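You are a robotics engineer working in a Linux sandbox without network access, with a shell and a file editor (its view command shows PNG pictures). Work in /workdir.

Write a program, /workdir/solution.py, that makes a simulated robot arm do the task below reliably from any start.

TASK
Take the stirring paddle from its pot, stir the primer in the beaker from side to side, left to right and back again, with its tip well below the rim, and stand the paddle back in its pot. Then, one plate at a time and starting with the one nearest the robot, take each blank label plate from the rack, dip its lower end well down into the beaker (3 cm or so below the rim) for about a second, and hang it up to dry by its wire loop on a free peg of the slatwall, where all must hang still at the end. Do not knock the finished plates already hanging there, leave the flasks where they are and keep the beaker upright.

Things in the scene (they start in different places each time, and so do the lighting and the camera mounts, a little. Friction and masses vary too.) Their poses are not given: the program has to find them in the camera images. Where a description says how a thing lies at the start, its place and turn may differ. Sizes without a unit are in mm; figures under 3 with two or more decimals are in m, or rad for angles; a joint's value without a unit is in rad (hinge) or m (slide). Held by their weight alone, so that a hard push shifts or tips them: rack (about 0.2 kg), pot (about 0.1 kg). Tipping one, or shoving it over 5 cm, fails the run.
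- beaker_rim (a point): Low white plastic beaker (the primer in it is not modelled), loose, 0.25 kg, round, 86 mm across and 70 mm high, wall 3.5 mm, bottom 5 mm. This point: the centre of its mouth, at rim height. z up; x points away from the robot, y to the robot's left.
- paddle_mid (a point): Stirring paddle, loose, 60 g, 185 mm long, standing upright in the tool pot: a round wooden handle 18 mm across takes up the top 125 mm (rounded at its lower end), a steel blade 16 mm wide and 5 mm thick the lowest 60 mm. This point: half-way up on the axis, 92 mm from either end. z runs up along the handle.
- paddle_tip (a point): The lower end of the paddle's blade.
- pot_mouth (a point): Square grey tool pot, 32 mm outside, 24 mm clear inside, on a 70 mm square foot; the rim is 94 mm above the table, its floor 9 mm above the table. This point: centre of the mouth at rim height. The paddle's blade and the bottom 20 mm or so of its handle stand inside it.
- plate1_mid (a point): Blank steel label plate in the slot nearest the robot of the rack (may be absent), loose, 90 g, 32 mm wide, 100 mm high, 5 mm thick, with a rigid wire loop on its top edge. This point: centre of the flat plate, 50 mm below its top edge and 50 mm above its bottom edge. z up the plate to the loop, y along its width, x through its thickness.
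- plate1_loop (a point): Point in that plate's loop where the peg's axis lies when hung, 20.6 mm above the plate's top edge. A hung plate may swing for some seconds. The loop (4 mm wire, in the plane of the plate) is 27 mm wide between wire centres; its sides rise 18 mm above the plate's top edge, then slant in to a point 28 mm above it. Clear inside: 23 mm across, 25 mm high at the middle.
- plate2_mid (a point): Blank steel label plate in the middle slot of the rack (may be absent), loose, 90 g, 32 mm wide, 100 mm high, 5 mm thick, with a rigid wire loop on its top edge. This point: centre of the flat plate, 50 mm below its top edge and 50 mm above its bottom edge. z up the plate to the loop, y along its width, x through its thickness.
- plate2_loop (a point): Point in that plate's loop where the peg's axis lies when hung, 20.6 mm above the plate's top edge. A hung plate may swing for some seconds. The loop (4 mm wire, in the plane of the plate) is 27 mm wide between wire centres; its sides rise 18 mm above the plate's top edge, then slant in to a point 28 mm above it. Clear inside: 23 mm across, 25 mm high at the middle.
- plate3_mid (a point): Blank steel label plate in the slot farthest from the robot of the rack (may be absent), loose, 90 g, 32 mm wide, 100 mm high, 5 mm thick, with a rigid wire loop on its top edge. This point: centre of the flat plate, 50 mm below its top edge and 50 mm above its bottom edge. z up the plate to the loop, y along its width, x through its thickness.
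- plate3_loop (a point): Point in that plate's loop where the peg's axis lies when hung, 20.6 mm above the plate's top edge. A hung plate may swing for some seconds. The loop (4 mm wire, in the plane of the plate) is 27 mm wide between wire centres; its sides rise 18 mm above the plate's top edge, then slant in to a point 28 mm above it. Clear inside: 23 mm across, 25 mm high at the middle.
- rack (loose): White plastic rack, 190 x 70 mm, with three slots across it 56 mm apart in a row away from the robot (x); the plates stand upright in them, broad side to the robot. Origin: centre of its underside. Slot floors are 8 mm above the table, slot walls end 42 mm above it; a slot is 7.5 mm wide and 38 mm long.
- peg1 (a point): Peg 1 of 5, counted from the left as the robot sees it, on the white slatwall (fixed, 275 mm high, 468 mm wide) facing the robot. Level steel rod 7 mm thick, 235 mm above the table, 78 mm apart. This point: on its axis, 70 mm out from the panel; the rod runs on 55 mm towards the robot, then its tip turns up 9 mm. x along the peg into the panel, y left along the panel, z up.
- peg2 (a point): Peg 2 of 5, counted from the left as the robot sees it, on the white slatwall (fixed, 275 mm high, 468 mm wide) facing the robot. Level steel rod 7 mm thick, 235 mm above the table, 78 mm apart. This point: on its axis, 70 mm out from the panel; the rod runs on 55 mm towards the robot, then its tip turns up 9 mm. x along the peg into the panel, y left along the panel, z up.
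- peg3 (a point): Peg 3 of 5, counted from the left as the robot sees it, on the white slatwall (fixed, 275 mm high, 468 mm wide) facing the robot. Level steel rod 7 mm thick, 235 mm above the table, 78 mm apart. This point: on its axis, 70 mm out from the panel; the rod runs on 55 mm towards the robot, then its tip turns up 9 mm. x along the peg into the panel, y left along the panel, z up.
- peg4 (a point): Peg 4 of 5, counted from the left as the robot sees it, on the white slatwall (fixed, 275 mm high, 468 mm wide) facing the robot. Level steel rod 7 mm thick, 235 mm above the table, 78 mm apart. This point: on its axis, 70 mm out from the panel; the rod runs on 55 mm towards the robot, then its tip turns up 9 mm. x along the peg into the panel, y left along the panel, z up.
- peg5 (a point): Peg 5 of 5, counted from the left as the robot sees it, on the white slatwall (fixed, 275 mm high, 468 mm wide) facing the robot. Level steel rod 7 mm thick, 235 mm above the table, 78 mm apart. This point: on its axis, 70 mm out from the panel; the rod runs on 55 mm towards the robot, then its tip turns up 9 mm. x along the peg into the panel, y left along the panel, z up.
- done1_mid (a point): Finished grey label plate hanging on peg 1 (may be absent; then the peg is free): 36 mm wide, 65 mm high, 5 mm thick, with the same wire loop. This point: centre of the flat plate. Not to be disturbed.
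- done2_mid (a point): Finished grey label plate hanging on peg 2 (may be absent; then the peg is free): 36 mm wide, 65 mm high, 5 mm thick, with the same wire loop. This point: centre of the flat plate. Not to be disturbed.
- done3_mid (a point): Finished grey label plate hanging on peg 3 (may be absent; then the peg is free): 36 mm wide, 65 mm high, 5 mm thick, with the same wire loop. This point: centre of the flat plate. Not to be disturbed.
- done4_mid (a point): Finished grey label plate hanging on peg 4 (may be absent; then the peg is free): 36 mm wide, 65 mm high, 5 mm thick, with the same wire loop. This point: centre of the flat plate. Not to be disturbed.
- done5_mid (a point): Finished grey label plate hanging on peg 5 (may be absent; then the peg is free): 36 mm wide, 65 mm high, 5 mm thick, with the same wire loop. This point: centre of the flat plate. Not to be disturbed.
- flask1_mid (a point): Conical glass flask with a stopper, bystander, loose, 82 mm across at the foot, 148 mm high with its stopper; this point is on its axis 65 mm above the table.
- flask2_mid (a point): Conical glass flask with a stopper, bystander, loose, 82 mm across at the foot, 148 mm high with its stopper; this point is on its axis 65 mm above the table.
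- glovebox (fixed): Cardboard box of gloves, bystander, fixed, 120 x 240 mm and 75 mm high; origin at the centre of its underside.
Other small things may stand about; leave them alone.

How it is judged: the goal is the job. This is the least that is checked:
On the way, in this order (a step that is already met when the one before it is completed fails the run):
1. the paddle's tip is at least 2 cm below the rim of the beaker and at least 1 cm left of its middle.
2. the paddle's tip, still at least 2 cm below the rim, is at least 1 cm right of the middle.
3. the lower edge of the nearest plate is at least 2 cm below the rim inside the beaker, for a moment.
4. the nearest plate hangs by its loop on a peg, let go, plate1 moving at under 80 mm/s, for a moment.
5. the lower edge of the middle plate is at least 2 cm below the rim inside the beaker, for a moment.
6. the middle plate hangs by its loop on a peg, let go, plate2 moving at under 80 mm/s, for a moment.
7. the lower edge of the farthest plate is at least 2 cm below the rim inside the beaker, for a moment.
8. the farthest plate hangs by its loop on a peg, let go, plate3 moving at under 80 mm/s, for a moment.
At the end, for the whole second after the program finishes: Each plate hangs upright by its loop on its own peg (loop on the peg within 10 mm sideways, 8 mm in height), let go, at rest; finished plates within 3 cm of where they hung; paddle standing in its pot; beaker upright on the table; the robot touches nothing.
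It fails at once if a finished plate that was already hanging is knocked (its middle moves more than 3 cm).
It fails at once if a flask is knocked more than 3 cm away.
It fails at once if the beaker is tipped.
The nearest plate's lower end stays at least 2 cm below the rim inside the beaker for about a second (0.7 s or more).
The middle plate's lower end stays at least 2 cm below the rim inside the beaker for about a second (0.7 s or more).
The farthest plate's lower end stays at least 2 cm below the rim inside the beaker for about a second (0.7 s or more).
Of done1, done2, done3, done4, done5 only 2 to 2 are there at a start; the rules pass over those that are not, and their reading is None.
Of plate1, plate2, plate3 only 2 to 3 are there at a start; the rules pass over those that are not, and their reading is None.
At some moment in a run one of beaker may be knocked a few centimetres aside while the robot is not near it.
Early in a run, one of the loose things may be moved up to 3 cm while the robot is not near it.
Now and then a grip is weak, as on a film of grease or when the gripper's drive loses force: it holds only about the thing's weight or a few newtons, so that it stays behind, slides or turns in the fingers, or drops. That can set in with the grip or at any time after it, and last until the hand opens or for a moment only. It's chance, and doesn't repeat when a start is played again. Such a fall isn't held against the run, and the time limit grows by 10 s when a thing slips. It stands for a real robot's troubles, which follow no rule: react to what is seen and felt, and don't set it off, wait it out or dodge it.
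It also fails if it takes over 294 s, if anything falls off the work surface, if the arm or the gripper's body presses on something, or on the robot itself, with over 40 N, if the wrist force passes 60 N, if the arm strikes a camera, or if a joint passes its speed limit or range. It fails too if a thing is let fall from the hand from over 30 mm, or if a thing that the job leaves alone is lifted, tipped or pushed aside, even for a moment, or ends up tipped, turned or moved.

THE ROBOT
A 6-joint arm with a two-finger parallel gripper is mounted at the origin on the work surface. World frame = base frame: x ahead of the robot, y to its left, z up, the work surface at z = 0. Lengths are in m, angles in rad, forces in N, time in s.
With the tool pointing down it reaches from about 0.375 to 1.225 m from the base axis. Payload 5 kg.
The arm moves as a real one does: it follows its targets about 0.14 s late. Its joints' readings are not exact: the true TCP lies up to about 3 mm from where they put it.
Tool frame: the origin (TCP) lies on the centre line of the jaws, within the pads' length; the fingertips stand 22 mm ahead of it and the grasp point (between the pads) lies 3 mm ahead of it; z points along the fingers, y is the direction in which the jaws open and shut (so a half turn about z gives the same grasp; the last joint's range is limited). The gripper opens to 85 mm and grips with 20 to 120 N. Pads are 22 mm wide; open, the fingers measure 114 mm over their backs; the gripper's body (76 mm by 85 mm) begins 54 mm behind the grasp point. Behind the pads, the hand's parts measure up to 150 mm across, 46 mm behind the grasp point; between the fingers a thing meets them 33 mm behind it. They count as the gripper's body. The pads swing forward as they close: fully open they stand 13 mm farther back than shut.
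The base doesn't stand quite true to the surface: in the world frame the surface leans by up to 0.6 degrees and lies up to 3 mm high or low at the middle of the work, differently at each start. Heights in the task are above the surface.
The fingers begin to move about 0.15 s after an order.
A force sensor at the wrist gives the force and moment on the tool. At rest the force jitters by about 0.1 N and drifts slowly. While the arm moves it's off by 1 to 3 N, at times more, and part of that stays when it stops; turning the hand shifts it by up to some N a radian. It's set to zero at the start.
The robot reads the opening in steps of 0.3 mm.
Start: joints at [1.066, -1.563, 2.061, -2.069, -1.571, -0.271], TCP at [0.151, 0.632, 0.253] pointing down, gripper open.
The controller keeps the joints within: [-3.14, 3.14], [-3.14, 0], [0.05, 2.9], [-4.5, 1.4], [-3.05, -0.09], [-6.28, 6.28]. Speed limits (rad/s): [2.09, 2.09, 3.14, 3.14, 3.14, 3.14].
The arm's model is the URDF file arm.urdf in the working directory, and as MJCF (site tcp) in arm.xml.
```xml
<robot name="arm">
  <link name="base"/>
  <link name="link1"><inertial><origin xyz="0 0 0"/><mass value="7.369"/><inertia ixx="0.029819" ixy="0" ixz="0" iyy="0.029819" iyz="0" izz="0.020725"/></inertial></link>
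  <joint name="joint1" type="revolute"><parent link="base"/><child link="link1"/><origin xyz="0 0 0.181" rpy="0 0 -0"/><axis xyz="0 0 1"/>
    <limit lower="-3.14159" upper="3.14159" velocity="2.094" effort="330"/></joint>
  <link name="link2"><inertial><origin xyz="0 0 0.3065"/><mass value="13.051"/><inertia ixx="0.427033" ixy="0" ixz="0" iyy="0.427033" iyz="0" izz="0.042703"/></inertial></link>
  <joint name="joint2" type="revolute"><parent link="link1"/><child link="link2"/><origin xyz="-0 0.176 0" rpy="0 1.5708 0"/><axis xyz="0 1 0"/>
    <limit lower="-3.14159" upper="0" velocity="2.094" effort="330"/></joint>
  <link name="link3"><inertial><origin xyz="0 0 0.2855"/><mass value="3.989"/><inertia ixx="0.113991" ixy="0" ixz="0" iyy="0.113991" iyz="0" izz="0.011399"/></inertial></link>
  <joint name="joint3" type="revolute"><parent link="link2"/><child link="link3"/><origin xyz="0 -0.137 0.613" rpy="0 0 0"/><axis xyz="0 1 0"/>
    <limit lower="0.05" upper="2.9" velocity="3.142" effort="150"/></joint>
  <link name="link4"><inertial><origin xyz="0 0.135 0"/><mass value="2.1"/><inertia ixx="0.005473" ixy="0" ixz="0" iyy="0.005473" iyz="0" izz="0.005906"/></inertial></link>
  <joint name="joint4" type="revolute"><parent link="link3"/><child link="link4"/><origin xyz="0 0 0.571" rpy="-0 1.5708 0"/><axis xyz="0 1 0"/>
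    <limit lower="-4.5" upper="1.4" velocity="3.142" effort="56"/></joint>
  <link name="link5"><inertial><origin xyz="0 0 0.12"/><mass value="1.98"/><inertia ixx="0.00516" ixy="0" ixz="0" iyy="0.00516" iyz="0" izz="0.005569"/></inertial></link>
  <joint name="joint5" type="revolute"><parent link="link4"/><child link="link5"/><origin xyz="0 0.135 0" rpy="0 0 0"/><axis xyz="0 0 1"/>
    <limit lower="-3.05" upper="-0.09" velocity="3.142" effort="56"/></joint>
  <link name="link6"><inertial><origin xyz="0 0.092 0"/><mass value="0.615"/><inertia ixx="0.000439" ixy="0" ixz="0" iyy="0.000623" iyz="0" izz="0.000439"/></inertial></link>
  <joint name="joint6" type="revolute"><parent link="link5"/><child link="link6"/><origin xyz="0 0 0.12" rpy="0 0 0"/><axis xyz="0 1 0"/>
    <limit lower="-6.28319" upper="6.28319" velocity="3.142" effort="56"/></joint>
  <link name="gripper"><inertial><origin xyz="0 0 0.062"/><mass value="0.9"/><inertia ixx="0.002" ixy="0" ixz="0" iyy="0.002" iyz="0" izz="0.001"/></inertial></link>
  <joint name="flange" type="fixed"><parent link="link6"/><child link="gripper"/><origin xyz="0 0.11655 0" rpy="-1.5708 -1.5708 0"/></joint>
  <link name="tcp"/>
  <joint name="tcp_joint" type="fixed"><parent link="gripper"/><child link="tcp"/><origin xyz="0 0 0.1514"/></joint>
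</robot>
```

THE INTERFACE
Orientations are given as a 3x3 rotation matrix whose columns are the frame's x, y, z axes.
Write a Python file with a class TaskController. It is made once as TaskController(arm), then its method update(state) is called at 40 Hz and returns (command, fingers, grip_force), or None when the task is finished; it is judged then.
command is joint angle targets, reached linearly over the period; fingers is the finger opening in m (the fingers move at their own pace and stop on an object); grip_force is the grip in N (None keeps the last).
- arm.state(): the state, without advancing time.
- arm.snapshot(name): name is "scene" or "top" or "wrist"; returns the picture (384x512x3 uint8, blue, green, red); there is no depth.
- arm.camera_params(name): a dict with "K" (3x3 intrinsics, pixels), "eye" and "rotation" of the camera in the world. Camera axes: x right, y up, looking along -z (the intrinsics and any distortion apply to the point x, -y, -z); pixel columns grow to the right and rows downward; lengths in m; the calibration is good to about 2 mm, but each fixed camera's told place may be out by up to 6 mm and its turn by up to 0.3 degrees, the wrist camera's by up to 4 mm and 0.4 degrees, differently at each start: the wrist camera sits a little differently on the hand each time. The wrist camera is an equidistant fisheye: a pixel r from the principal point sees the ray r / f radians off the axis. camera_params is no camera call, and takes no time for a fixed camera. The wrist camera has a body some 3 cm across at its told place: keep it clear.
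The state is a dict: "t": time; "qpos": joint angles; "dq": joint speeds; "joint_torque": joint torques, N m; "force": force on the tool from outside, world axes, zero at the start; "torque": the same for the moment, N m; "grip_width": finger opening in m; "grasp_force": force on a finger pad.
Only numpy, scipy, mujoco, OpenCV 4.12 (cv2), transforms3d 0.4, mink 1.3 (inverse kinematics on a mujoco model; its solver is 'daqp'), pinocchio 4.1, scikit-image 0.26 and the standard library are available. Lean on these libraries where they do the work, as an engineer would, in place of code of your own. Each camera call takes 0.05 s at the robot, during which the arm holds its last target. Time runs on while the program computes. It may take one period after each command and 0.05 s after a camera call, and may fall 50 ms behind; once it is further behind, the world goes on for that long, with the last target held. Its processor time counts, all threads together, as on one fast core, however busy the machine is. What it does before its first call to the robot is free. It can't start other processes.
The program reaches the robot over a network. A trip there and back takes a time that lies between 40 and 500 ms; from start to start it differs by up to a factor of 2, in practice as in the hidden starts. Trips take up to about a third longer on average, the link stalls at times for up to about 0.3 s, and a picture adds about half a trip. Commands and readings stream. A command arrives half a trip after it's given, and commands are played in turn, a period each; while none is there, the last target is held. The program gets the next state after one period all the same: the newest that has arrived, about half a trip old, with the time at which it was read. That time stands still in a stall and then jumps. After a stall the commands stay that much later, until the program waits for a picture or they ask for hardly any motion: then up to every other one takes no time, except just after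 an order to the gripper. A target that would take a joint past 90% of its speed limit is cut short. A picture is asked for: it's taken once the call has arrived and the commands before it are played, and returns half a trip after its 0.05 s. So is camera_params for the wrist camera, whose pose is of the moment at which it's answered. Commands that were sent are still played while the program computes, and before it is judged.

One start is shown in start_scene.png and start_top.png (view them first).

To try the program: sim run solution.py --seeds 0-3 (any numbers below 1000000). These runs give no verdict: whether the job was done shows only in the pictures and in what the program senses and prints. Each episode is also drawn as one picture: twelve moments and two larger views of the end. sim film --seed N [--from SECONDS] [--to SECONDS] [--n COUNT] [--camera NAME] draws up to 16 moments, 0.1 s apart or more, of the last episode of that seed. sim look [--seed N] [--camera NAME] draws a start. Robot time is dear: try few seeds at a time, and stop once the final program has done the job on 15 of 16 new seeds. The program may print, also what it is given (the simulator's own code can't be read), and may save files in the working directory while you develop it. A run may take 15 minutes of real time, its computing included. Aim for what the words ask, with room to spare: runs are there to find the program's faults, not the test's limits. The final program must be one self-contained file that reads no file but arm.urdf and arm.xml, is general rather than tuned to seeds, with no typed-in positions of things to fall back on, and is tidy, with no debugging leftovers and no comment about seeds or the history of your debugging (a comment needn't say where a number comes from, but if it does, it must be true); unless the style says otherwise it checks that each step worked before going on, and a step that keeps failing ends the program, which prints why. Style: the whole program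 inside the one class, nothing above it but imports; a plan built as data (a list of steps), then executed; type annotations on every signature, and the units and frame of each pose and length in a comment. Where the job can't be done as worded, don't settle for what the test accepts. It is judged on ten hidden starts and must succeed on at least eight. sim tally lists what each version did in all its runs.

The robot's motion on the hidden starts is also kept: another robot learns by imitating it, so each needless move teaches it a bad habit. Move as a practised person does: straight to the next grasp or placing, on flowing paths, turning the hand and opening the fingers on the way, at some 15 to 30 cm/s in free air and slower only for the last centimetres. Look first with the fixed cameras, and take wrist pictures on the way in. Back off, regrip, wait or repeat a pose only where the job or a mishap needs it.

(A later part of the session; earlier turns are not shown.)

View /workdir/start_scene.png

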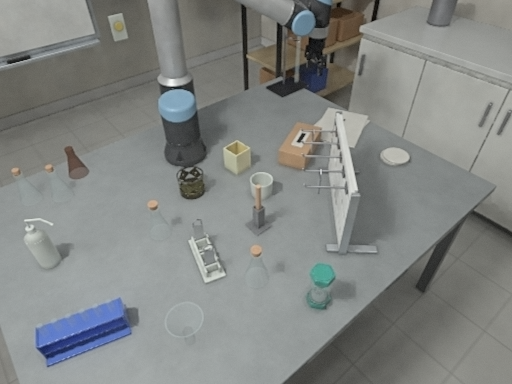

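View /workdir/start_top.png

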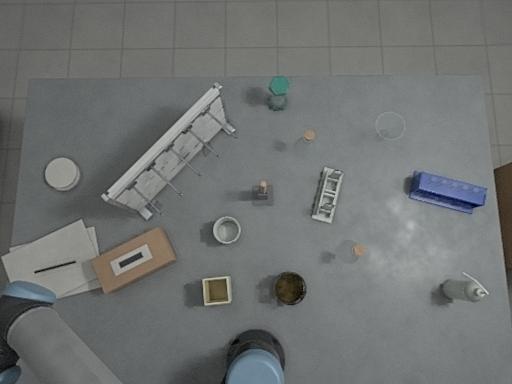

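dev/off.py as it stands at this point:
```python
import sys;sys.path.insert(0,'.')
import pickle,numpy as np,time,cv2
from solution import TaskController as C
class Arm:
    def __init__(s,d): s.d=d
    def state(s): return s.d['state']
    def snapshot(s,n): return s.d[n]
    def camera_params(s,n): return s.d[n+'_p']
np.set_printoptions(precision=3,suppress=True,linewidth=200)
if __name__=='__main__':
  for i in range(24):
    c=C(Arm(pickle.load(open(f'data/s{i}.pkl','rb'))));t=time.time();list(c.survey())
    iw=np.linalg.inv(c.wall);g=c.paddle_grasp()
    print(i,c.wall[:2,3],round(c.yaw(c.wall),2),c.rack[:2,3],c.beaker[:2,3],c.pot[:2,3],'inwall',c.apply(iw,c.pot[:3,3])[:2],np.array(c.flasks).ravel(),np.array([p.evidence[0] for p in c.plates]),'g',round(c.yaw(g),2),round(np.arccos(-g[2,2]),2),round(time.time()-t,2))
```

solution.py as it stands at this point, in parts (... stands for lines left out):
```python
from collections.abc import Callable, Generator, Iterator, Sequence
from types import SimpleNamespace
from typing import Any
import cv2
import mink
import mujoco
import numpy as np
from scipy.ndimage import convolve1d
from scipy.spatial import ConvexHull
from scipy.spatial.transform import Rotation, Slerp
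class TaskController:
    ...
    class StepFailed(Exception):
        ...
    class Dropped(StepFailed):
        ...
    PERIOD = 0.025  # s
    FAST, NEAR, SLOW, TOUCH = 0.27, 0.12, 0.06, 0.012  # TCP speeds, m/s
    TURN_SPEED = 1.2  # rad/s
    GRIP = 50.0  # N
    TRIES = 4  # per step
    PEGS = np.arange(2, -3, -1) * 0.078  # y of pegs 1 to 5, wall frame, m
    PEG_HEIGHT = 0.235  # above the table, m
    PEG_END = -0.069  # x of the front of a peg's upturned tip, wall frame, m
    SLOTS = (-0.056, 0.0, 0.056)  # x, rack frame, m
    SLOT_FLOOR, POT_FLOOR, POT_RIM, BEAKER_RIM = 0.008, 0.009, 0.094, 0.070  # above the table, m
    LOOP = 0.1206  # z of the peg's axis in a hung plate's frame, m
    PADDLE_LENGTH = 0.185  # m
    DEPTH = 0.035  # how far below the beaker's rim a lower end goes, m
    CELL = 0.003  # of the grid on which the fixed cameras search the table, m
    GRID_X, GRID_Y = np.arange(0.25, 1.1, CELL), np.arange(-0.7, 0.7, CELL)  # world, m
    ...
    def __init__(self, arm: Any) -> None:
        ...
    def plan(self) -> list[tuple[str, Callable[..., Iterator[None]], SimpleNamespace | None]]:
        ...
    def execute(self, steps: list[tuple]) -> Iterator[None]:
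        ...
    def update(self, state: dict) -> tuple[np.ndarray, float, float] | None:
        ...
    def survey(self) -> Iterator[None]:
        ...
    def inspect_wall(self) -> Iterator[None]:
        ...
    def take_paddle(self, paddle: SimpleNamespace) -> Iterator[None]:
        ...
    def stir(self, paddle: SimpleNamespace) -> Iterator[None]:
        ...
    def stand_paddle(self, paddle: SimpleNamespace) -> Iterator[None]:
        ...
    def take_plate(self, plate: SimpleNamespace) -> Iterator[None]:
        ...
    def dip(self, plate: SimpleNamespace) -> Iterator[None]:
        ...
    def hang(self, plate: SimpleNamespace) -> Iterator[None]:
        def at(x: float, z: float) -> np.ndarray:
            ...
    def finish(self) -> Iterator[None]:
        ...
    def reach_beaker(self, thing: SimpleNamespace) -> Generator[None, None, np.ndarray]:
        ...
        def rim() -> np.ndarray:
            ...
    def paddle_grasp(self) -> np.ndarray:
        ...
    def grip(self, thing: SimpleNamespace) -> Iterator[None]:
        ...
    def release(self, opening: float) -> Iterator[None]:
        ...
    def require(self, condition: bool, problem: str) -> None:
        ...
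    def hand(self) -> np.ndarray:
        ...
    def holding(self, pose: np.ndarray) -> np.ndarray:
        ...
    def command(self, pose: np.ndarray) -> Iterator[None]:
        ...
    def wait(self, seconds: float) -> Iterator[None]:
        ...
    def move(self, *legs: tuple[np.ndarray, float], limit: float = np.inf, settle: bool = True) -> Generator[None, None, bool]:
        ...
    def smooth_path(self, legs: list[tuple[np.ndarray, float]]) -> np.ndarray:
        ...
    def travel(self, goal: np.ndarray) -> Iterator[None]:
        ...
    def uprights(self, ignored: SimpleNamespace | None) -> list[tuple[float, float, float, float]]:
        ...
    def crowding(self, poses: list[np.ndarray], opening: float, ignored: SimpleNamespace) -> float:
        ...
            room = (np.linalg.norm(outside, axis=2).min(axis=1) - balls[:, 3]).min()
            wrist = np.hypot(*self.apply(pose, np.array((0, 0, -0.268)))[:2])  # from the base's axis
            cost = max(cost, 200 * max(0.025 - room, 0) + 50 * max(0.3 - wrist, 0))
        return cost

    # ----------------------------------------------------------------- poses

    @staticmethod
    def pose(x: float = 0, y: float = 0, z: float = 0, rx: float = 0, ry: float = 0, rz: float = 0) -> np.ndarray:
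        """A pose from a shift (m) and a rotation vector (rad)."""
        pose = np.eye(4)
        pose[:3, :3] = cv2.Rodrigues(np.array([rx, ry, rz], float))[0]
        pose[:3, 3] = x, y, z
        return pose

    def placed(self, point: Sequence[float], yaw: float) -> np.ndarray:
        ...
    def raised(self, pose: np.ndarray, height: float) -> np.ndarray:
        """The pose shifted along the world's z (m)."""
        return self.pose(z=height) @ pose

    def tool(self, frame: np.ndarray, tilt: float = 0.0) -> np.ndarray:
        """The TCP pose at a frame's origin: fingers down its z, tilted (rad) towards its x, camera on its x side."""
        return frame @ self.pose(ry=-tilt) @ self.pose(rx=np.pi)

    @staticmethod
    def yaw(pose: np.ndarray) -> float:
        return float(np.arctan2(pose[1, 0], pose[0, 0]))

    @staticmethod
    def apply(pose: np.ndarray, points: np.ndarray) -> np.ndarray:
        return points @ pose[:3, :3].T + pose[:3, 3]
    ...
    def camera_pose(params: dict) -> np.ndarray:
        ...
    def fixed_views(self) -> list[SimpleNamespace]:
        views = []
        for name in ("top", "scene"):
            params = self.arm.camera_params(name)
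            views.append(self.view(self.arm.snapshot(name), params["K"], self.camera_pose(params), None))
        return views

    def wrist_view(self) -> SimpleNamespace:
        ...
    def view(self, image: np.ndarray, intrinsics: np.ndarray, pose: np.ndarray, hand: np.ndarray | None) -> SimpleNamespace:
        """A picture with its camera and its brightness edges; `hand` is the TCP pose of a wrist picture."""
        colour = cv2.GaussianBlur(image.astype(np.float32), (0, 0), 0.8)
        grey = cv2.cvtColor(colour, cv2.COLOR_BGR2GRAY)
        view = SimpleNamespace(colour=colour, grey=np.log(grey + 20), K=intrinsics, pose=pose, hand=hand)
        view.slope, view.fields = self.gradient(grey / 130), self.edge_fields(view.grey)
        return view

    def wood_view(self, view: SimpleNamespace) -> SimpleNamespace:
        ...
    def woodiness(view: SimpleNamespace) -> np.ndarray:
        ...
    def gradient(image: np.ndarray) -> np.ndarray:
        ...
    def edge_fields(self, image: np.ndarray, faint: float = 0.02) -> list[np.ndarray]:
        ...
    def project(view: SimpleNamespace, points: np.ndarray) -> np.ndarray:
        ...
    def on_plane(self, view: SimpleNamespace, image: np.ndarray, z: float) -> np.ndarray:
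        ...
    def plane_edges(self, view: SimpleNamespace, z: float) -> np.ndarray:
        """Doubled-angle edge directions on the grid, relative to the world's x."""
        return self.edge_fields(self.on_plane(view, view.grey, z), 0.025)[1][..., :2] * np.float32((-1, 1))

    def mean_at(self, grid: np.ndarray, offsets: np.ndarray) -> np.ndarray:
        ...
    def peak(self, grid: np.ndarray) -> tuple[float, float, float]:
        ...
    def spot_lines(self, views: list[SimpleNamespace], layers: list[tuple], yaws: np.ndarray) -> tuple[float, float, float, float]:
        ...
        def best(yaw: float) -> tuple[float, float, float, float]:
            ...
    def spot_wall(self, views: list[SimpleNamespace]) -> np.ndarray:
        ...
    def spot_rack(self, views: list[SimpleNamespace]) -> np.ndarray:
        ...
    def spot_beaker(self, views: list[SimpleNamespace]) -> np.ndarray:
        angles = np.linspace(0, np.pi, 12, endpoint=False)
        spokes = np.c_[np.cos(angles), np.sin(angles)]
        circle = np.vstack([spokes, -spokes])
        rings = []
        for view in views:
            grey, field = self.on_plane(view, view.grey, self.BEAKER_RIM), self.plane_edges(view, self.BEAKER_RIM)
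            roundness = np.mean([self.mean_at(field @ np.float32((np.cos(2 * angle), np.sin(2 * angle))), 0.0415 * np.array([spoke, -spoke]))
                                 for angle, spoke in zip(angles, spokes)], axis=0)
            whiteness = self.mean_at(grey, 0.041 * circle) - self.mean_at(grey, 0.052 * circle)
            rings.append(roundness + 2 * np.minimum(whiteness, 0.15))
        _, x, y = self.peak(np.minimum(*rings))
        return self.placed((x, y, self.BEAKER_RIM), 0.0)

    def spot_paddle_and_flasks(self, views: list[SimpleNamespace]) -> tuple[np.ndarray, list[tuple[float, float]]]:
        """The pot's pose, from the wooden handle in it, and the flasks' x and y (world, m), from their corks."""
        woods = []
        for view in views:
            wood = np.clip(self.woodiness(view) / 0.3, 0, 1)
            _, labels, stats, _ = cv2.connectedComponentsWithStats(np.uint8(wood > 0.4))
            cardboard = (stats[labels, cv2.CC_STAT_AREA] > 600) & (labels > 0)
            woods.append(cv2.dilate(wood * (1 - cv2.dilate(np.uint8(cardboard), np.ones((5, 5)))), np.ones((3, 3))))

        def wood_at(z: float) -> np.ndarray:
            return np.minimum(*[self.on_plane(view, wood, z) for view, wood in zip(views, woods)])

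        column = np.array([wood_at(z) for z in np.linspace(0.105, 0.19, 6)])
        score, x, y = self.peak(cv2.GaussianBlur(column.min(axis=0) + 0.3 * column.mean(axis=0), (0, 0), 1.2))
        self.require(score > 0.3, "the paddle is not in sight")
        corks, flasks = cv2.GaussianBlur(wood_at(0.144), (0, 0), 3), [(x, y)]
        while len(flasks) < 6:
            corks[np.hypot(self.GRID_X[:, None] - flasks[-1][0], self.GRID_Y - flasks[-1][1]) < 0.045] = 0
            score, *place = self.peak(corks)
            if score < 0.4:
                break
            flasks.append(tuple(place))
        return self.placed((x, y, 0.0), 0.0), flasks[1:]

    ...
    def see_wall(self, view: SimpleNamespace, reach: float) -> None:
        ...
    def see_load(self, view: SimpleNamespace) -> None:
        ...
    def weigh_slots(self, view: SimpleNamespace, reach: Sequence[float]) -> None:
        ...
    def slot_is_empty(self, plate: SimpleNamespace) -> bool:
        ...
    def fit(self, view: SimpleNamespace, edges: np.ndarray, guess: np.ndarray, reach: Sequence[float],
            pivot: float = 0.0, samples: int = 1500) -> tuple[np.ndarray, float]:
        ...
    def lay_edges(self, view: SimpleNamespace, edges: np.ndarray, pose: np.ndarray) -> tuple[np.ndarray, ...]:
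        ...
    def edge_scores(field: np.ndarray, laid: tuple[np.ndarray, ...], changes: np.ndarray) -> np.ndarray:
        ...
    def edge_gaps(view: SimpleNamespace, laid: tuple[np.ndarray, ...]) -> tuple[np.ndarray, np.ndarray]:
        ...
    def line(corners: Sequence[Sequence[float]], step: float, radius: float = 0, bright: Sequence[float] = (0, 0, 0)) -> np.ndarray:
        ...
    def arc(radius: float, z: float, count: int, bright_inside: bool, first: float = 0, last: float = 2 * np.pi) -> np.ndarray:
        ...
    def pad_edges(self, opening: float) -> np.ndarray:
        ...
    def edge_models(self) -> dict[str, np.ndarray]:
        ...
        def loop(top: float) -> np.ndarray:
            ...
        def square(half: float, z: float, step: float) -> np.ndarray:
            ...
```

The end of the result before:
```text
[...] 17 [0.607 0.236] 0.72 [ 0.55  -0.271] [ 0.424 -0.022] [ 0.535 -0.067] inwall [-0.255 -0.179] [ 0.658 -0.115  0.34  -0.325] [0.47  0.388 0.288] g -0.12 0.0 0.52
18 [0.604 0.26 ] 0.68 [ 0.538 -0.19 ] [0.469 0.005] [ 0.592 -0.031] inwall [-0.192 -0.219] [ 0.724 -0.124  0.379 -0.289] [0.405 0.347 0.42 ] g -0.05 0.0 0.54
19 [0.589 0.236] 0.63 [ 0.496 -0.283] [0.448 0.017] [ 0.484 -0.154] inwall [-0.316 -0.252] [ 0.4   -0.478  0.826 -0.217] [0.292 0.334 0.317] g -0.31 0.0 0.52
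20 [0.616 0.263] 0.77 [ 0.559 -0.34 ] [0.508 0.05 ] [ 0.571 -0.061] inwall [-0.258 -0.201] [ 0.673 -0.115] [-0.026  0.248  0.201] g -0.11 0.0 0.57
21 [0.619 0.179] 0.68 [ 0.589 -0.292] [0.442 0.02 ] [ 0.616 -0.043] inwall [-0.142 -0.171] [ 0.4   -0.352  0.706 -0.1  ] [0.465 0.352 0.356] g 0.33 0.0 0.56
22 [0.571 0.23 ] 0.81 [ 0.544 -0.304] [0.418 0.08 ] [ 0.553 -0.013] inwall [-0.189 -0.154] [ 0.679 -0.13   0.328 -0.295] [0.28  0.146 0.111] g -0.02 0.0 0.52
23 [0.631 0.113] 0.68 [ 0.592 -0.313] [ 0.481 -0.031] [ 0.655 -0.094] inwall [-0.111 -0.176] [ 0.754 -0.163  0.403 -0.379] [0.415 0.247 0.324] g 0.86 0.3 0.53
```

```bash
cd /workdir; python - <<'E'
s=open('solution.py').read()
s=s.replace("(0, 0), 0.8)\n        grey","(0, 0), 0.4 if hand is None else 0.8)\n        grey")
s=s.replace('''            views.append(self.view(self.arm.snapshot(name), params["K"], self.camera_pose(params), None))
''','''            view = self.view(self.arm.snapshot(name), params["K"], self.camera_pose(params), None)
            view.wanted = 1 - self.cardboard(view)
            views.append(view)
''')
s=s.replace('''    @staticmethod
    def gradient(''','''    def cardboard(self, view: SimpleNamespace) -> np.ndarray:
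        """A mask of the wood-coloured patches too big for a handle or a cork, with the labels on them."""
        mask = np.zeros(view.grey.shape, np.float32)
        brown = np.uint8(cv2.blur(self.woodiness(view), (3, 3)) > 0.14)
        for outline in cv2.findContours(brown, cv2.RETR_EXTERNAL, cv2.CHAIN_APPROX_SIMPLE)[0]:
            if cv2.contourArea(outline) > 700:
                cv2.drawContours(mask, [outline], 0, 1.0, cv2.FILLED)
        return cv2.dilate(mask, np.ones((7, 7)))

    @staticmethod
    def gradient(''')
s=s.replace('''        return self.edge_fields(self.on_plane(view, view.grey, z), 0.025)[1][..., :2] * np.float32((-1, 1))''','''        field = self.edge_fields(self.on_plane(view, view.grey, z), 0.03)[1][..., :2] * np.float32((-1, 1))
        return field * self.on_plane(view, view.wanted, z)[..., None]''')
s=s.replace("rings.append(roundness + 2 * np.minimum(whiteness, 0.15))","rings.append((roundness + 2 * np.minimum(whiteness, 0.15)) * self.on_plane(view, view.wanted, self.BEAKER_RIM))")
a=s.index("        woods = []\n");b=s.index("        def wood_at")
s=s[:a]+"        woods = [cv2.dilate(np.clip(self.woodiness(view) / 0.3, 0, 1) * view.wanted, np.ones((3, 3))) for view in views]\n\n"+s[b:]
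open('solution.py','w').write(s)
s=open('dev/off.py').read()
s=s.replace("if __name__","""class C(C):
    def peak(s,g):
        r=super().peak(g);t=g.copy();t[np.hypot(s.GRID_X[:,None]-r[1],s.GRID_Y-r[2])<.1]=-9;s.pk=getattr(s,'pk',[])+[(r[0],t.max())];return r
    def w(s,f,v):
        s.pk=[];r=f(v);p=np.array(s.pk);s.mg=getattr(s,'mg',[])+list(p[0] if len(p)<10 else p.max(0));return r
    def spot_wall(s,v): return s.w(super().spot_wall,v)
    def spot_rack(s,v): return s.w(super().spot_rack,v)
    def spot_beaker(s,v): return s.w(super().spot_beaker,v)
    def spot_paddle_and_flasks(s,v): return s.w(super().spot_paddle_and_flasks,v)
if __name__""").replace("'inwall',c.apply(iw,c.pot[:3,3])[:2],np.array(c.flasks).ravel()","np.array(c.mg).round(2),len(c.flasks)")
open('dev/off.py','w').write(s)
E
python dev/off.py
cat > dev/go.sh <<'E'
cat /workdir/solution.py /workdir/dev/wrap.py $2 > /workdir/dev/logged.py; sim run /workdir/dev/logged.py --seeds $1
E
sh dev/go.sh 0-1
```

```text
0 [0.604 0.194] 0.86 [ 0.541 -0.346] [0.427 0.092] [ 0.616 -0.016] [2.21 1.44 1.97 1.77 0.52 0.44 0.6  0.19] 2 [0.365 0.286 0.231] g -0.03 0.0 0.86
1 [0.622 0.203] 0.63 [ 0.58  -0.229] [ 0.469 -0.025] [ 0.577 -0.034] [1.76 1.3  2.78 1.36 0.67 0.54 0.79 0.6 ] 4 [ 0.405 -0.084  0.256] g -0.06 0.0 0.88
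2 [0.595 0.158] 0.63 [ 0.541 -0.298] [0.448 0.044] [ 0.622 -0.178] [2.45 1.82 3.37 1.42 0.96 0.53 1.04 0.27] 4 [0.23  0.133 0.375] g -0.28 0.0 0.8
3 [0.589 0.218] 0.77 [ 0.517 -0.181] [0.424 0.131] [0.538 0.008] [2.76 1.91 3.07 1.77 0.84 0.47 0.84 0.21] 2 [0.007 0.288 0.134] g 0.01 0.0 0.83
4 [0.607 0.191] 0.63 [ 0.541 -0.259] [0.436 0.086] [ 0.592 -0.013] [1.96 1.4  2.97 1.25 0.71 0.49 0.96 0.4 ] 2 [0.513 0.153 0.11 ] g 0.38 0.0 0.66
5 [0.625 0.122] 0.72 [ 0.466 -0.343] [ 0.409 -0.07 ] [ 0.616 -0.148] [2.53 1.84 2.98 1.88 0.96 0.44 0.73 0.29] 3 [0.002 0.24  0.391] g -0.24 0.0 0.84
6 [0.619 0.167] 0.68 [ 0.517 -0.217] [0.424 0.017] [ 0.589 -0.055] [2.64 1.83 2.44 1.46 0.85 0.48 0.96 0.22] 3 [0.362 0.368 0.226] g -0.09 0.0 0.83
7 [0.634 0.212] 0.72 [ 0.529 -0.181] [0.466 0.158] [ 0.625 -0.049] [1.7  1.24 2.82 1.51 0.6  0.42 0.75 0.28] 4 [-0.023  0.198  0.372] g -0.08 0.0 0.85
8 [0.619 0.122] 0.81 [ 0.55  -0.238] [0.454 0.059] [ 0.625 -0.016] [1.63 1.18 2.59 1.66 0.84 0.43 0.74 0.27] 3 [0.246 0.113 0.3  ] g 0.77 0.3 0.84
9 [0.571 0.242] 0.81 [ 0.523 -0.343] [0.421 0.125] [ 0.571 -0.079] [2.64 1.69 3.26 1.96 0.86 0.44 0.76 0.33] 4 [0.436 0.323 0.284] g -0.14 0.0 0.77
10 [0.622 0.11 ] 0.68 [ 0.484 -0.331] [0.454 0.044] [ 0.598 -0.073] [1.69 1.28 2.77 1.22 0.63 0.45 0.79 0.26] 2 [-0.013  0.335  0.343] g 0.68 0.0 0.51
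11 [0.592 0.263] 0.63 [ 0.52  -0.244] [0.424 0.035] [ 0.619 -0.034] [1.77 1.28 2.65 1.33 0.87 0.44 0.83 0.26] 4 [0.458 0.254 0.257] g -0.05 0.0 0.77
12 [0.628 0.233] 0.68 [ 0.529 -0.169] [0.418 0.149] [ 0.502 -0.031] [2.65 1.74 2.9  1.68 0.88 0.43 0.78 0.4 ] 4 [0.337 0.202 0.091] g -0.06 0.0 0.85
13 [0.607 0.134] 0.68 [ 0.553 -0.292] [0.469 0.017] [ 0.595 -0.136] [1.86 1.59 2.34 1.24 0.88 0.43 0.81 0.26] 2 [0.301 0.258 0.209] g -0.22 0.0 0.84
14 [0.637 0.086] 0.86 [ 0.553 -0.385] [ 0.424 -0.031] [ 0.592 -0.172] [2.81 1.88 2.42 1.83 0.86 0.4  0.61 0.29] 2 [0.291 0.324 0.259] g -0.28 0.0 0.83
15 [0.577 0.197] 0.63 [ 0.544 -0.373] [0.445 0.101] [ 0.529 -0.136] [2.35 1.88 2.37 1.35 0.88 0.42 0.63 0.23] 2 [0.201 0.173 0.181] g -0.25 0.0 0.81
16 [0.625 0.101] 0.72 [ 0.529 -0.373] [ 0.487 -0.028] [ 0.538 -0.19 ] [1.36 1.04 2.27 1.29 0.79 0.43 0.78 0.22] 4 [0.452 0.204 0.168] g -0.34 0.0 0.82
17 [0.607 0.233] 0.72 [ 0.55  -0.268] [ 0.421 -0.022] [ 0.535 -0.067] [2.36 1.61 1.93 1.8  0.61 0.43 0.64 0.25] 3 [0.49  0.454 0.304] g -0.12 0.0 0.85
18 [0.604 0.26 ] 0.68 [ 0.538 -0.19 ] [0.469 0.005] [ 0.592 -0.031] [2.02 1.42 2.92 1.61 0.81 0.43 0.76 0.25] 2 [0.397 0.352 0.441] g -0.05 0.0 0.85
19 [0.586 0.236] 0.63 [ 0.496 -0.283] [0.448 0.014] [ 0.484 -0.154] [1.73 1.4  2.5  1.25 0.9  0.46 0.9  0.24] 3 [0.368 0.328 0.318] g -0.31 0.0 0.85
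20 [0.616 0.263] 0.77 [ 0.559 -0.34 ] [0.505 0.053] [ 0.571 -0.061] [2.01 1.39 2.77 1.77 0.79 0.42 0.81 0.26] 2 [-0.024  0.213  0.089] g -0.11 0.0 0.81
21 [0.619 0.179] 0.63 [ 0.583 -0.289] [0.442 0.023] [ 0.616 -0.043] [2.36 1.72 1.96 1.46 0.71 0.45 0.64 0.31] 3 [0.506 0.356 0.39 ] g 0.53 0.0 0.82
22 [0.571 0.23 ] 0.81 [ 0.544 -0.301] [0.418 0.08 ] [ 0.553 -0.013] [2.63 1.86 2.69 1.74 0.82 0.5  0.78 0.28] 3 [0.297 0.115 0.121] g -0.02 0.0 0.78
23 [0.631 0.113] 0.68 [ 0.592 -0.313] [ 0.478 -0.034] [ 0.655 -0.094] [2.24 1.64 2.37 1.69 0.78 0.4  0.85 0.25] 3 [0.473 0.267 0.343] g 0.86 0.3 0.81
seed 0: ran (53.46 s, 0.54 s of it while the program computed)
  peaks (forces smoothed over 0.04 s; joint_speed as a share of its limit): {'wrist_N': 32.36, 'joint_speed': 0.43}
  printed:
    36.9 s: could not take plate 2: the fingers closed to 0 mm
    41.8 s: could not take plate 2: the fingers closed to 0 mm
    46.9 s: could not take plate 2: the fingers closed to 0 mm
    51.9 s: could not take plate 2: the fingers closed to 0 mm
    Stopping: the step 'take plate 2' failed 4 times.
    LOG 217998264
seed 1: ran (70.02 s, 0.51 s of it while the program computed)
  peaks (forces smoothed over 0.04 s; joint_speed as a share of its limit): {'wrist_N': 21.21, 'joint_speed': 0.46}
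  printed:
    29.4 s: could not hang plate 1: the loop caught on the peg
    31.9 s: could not hang plate 1: the loop caught on the peg
    68.5 s: done, 3 plates hung.
    LOG 218032157
seed 0 drawn, picture: /workdir/pics/film_29_0.png
seed 1 drawn, picture: /workdir/pics/film_29_1.png
2 run
```

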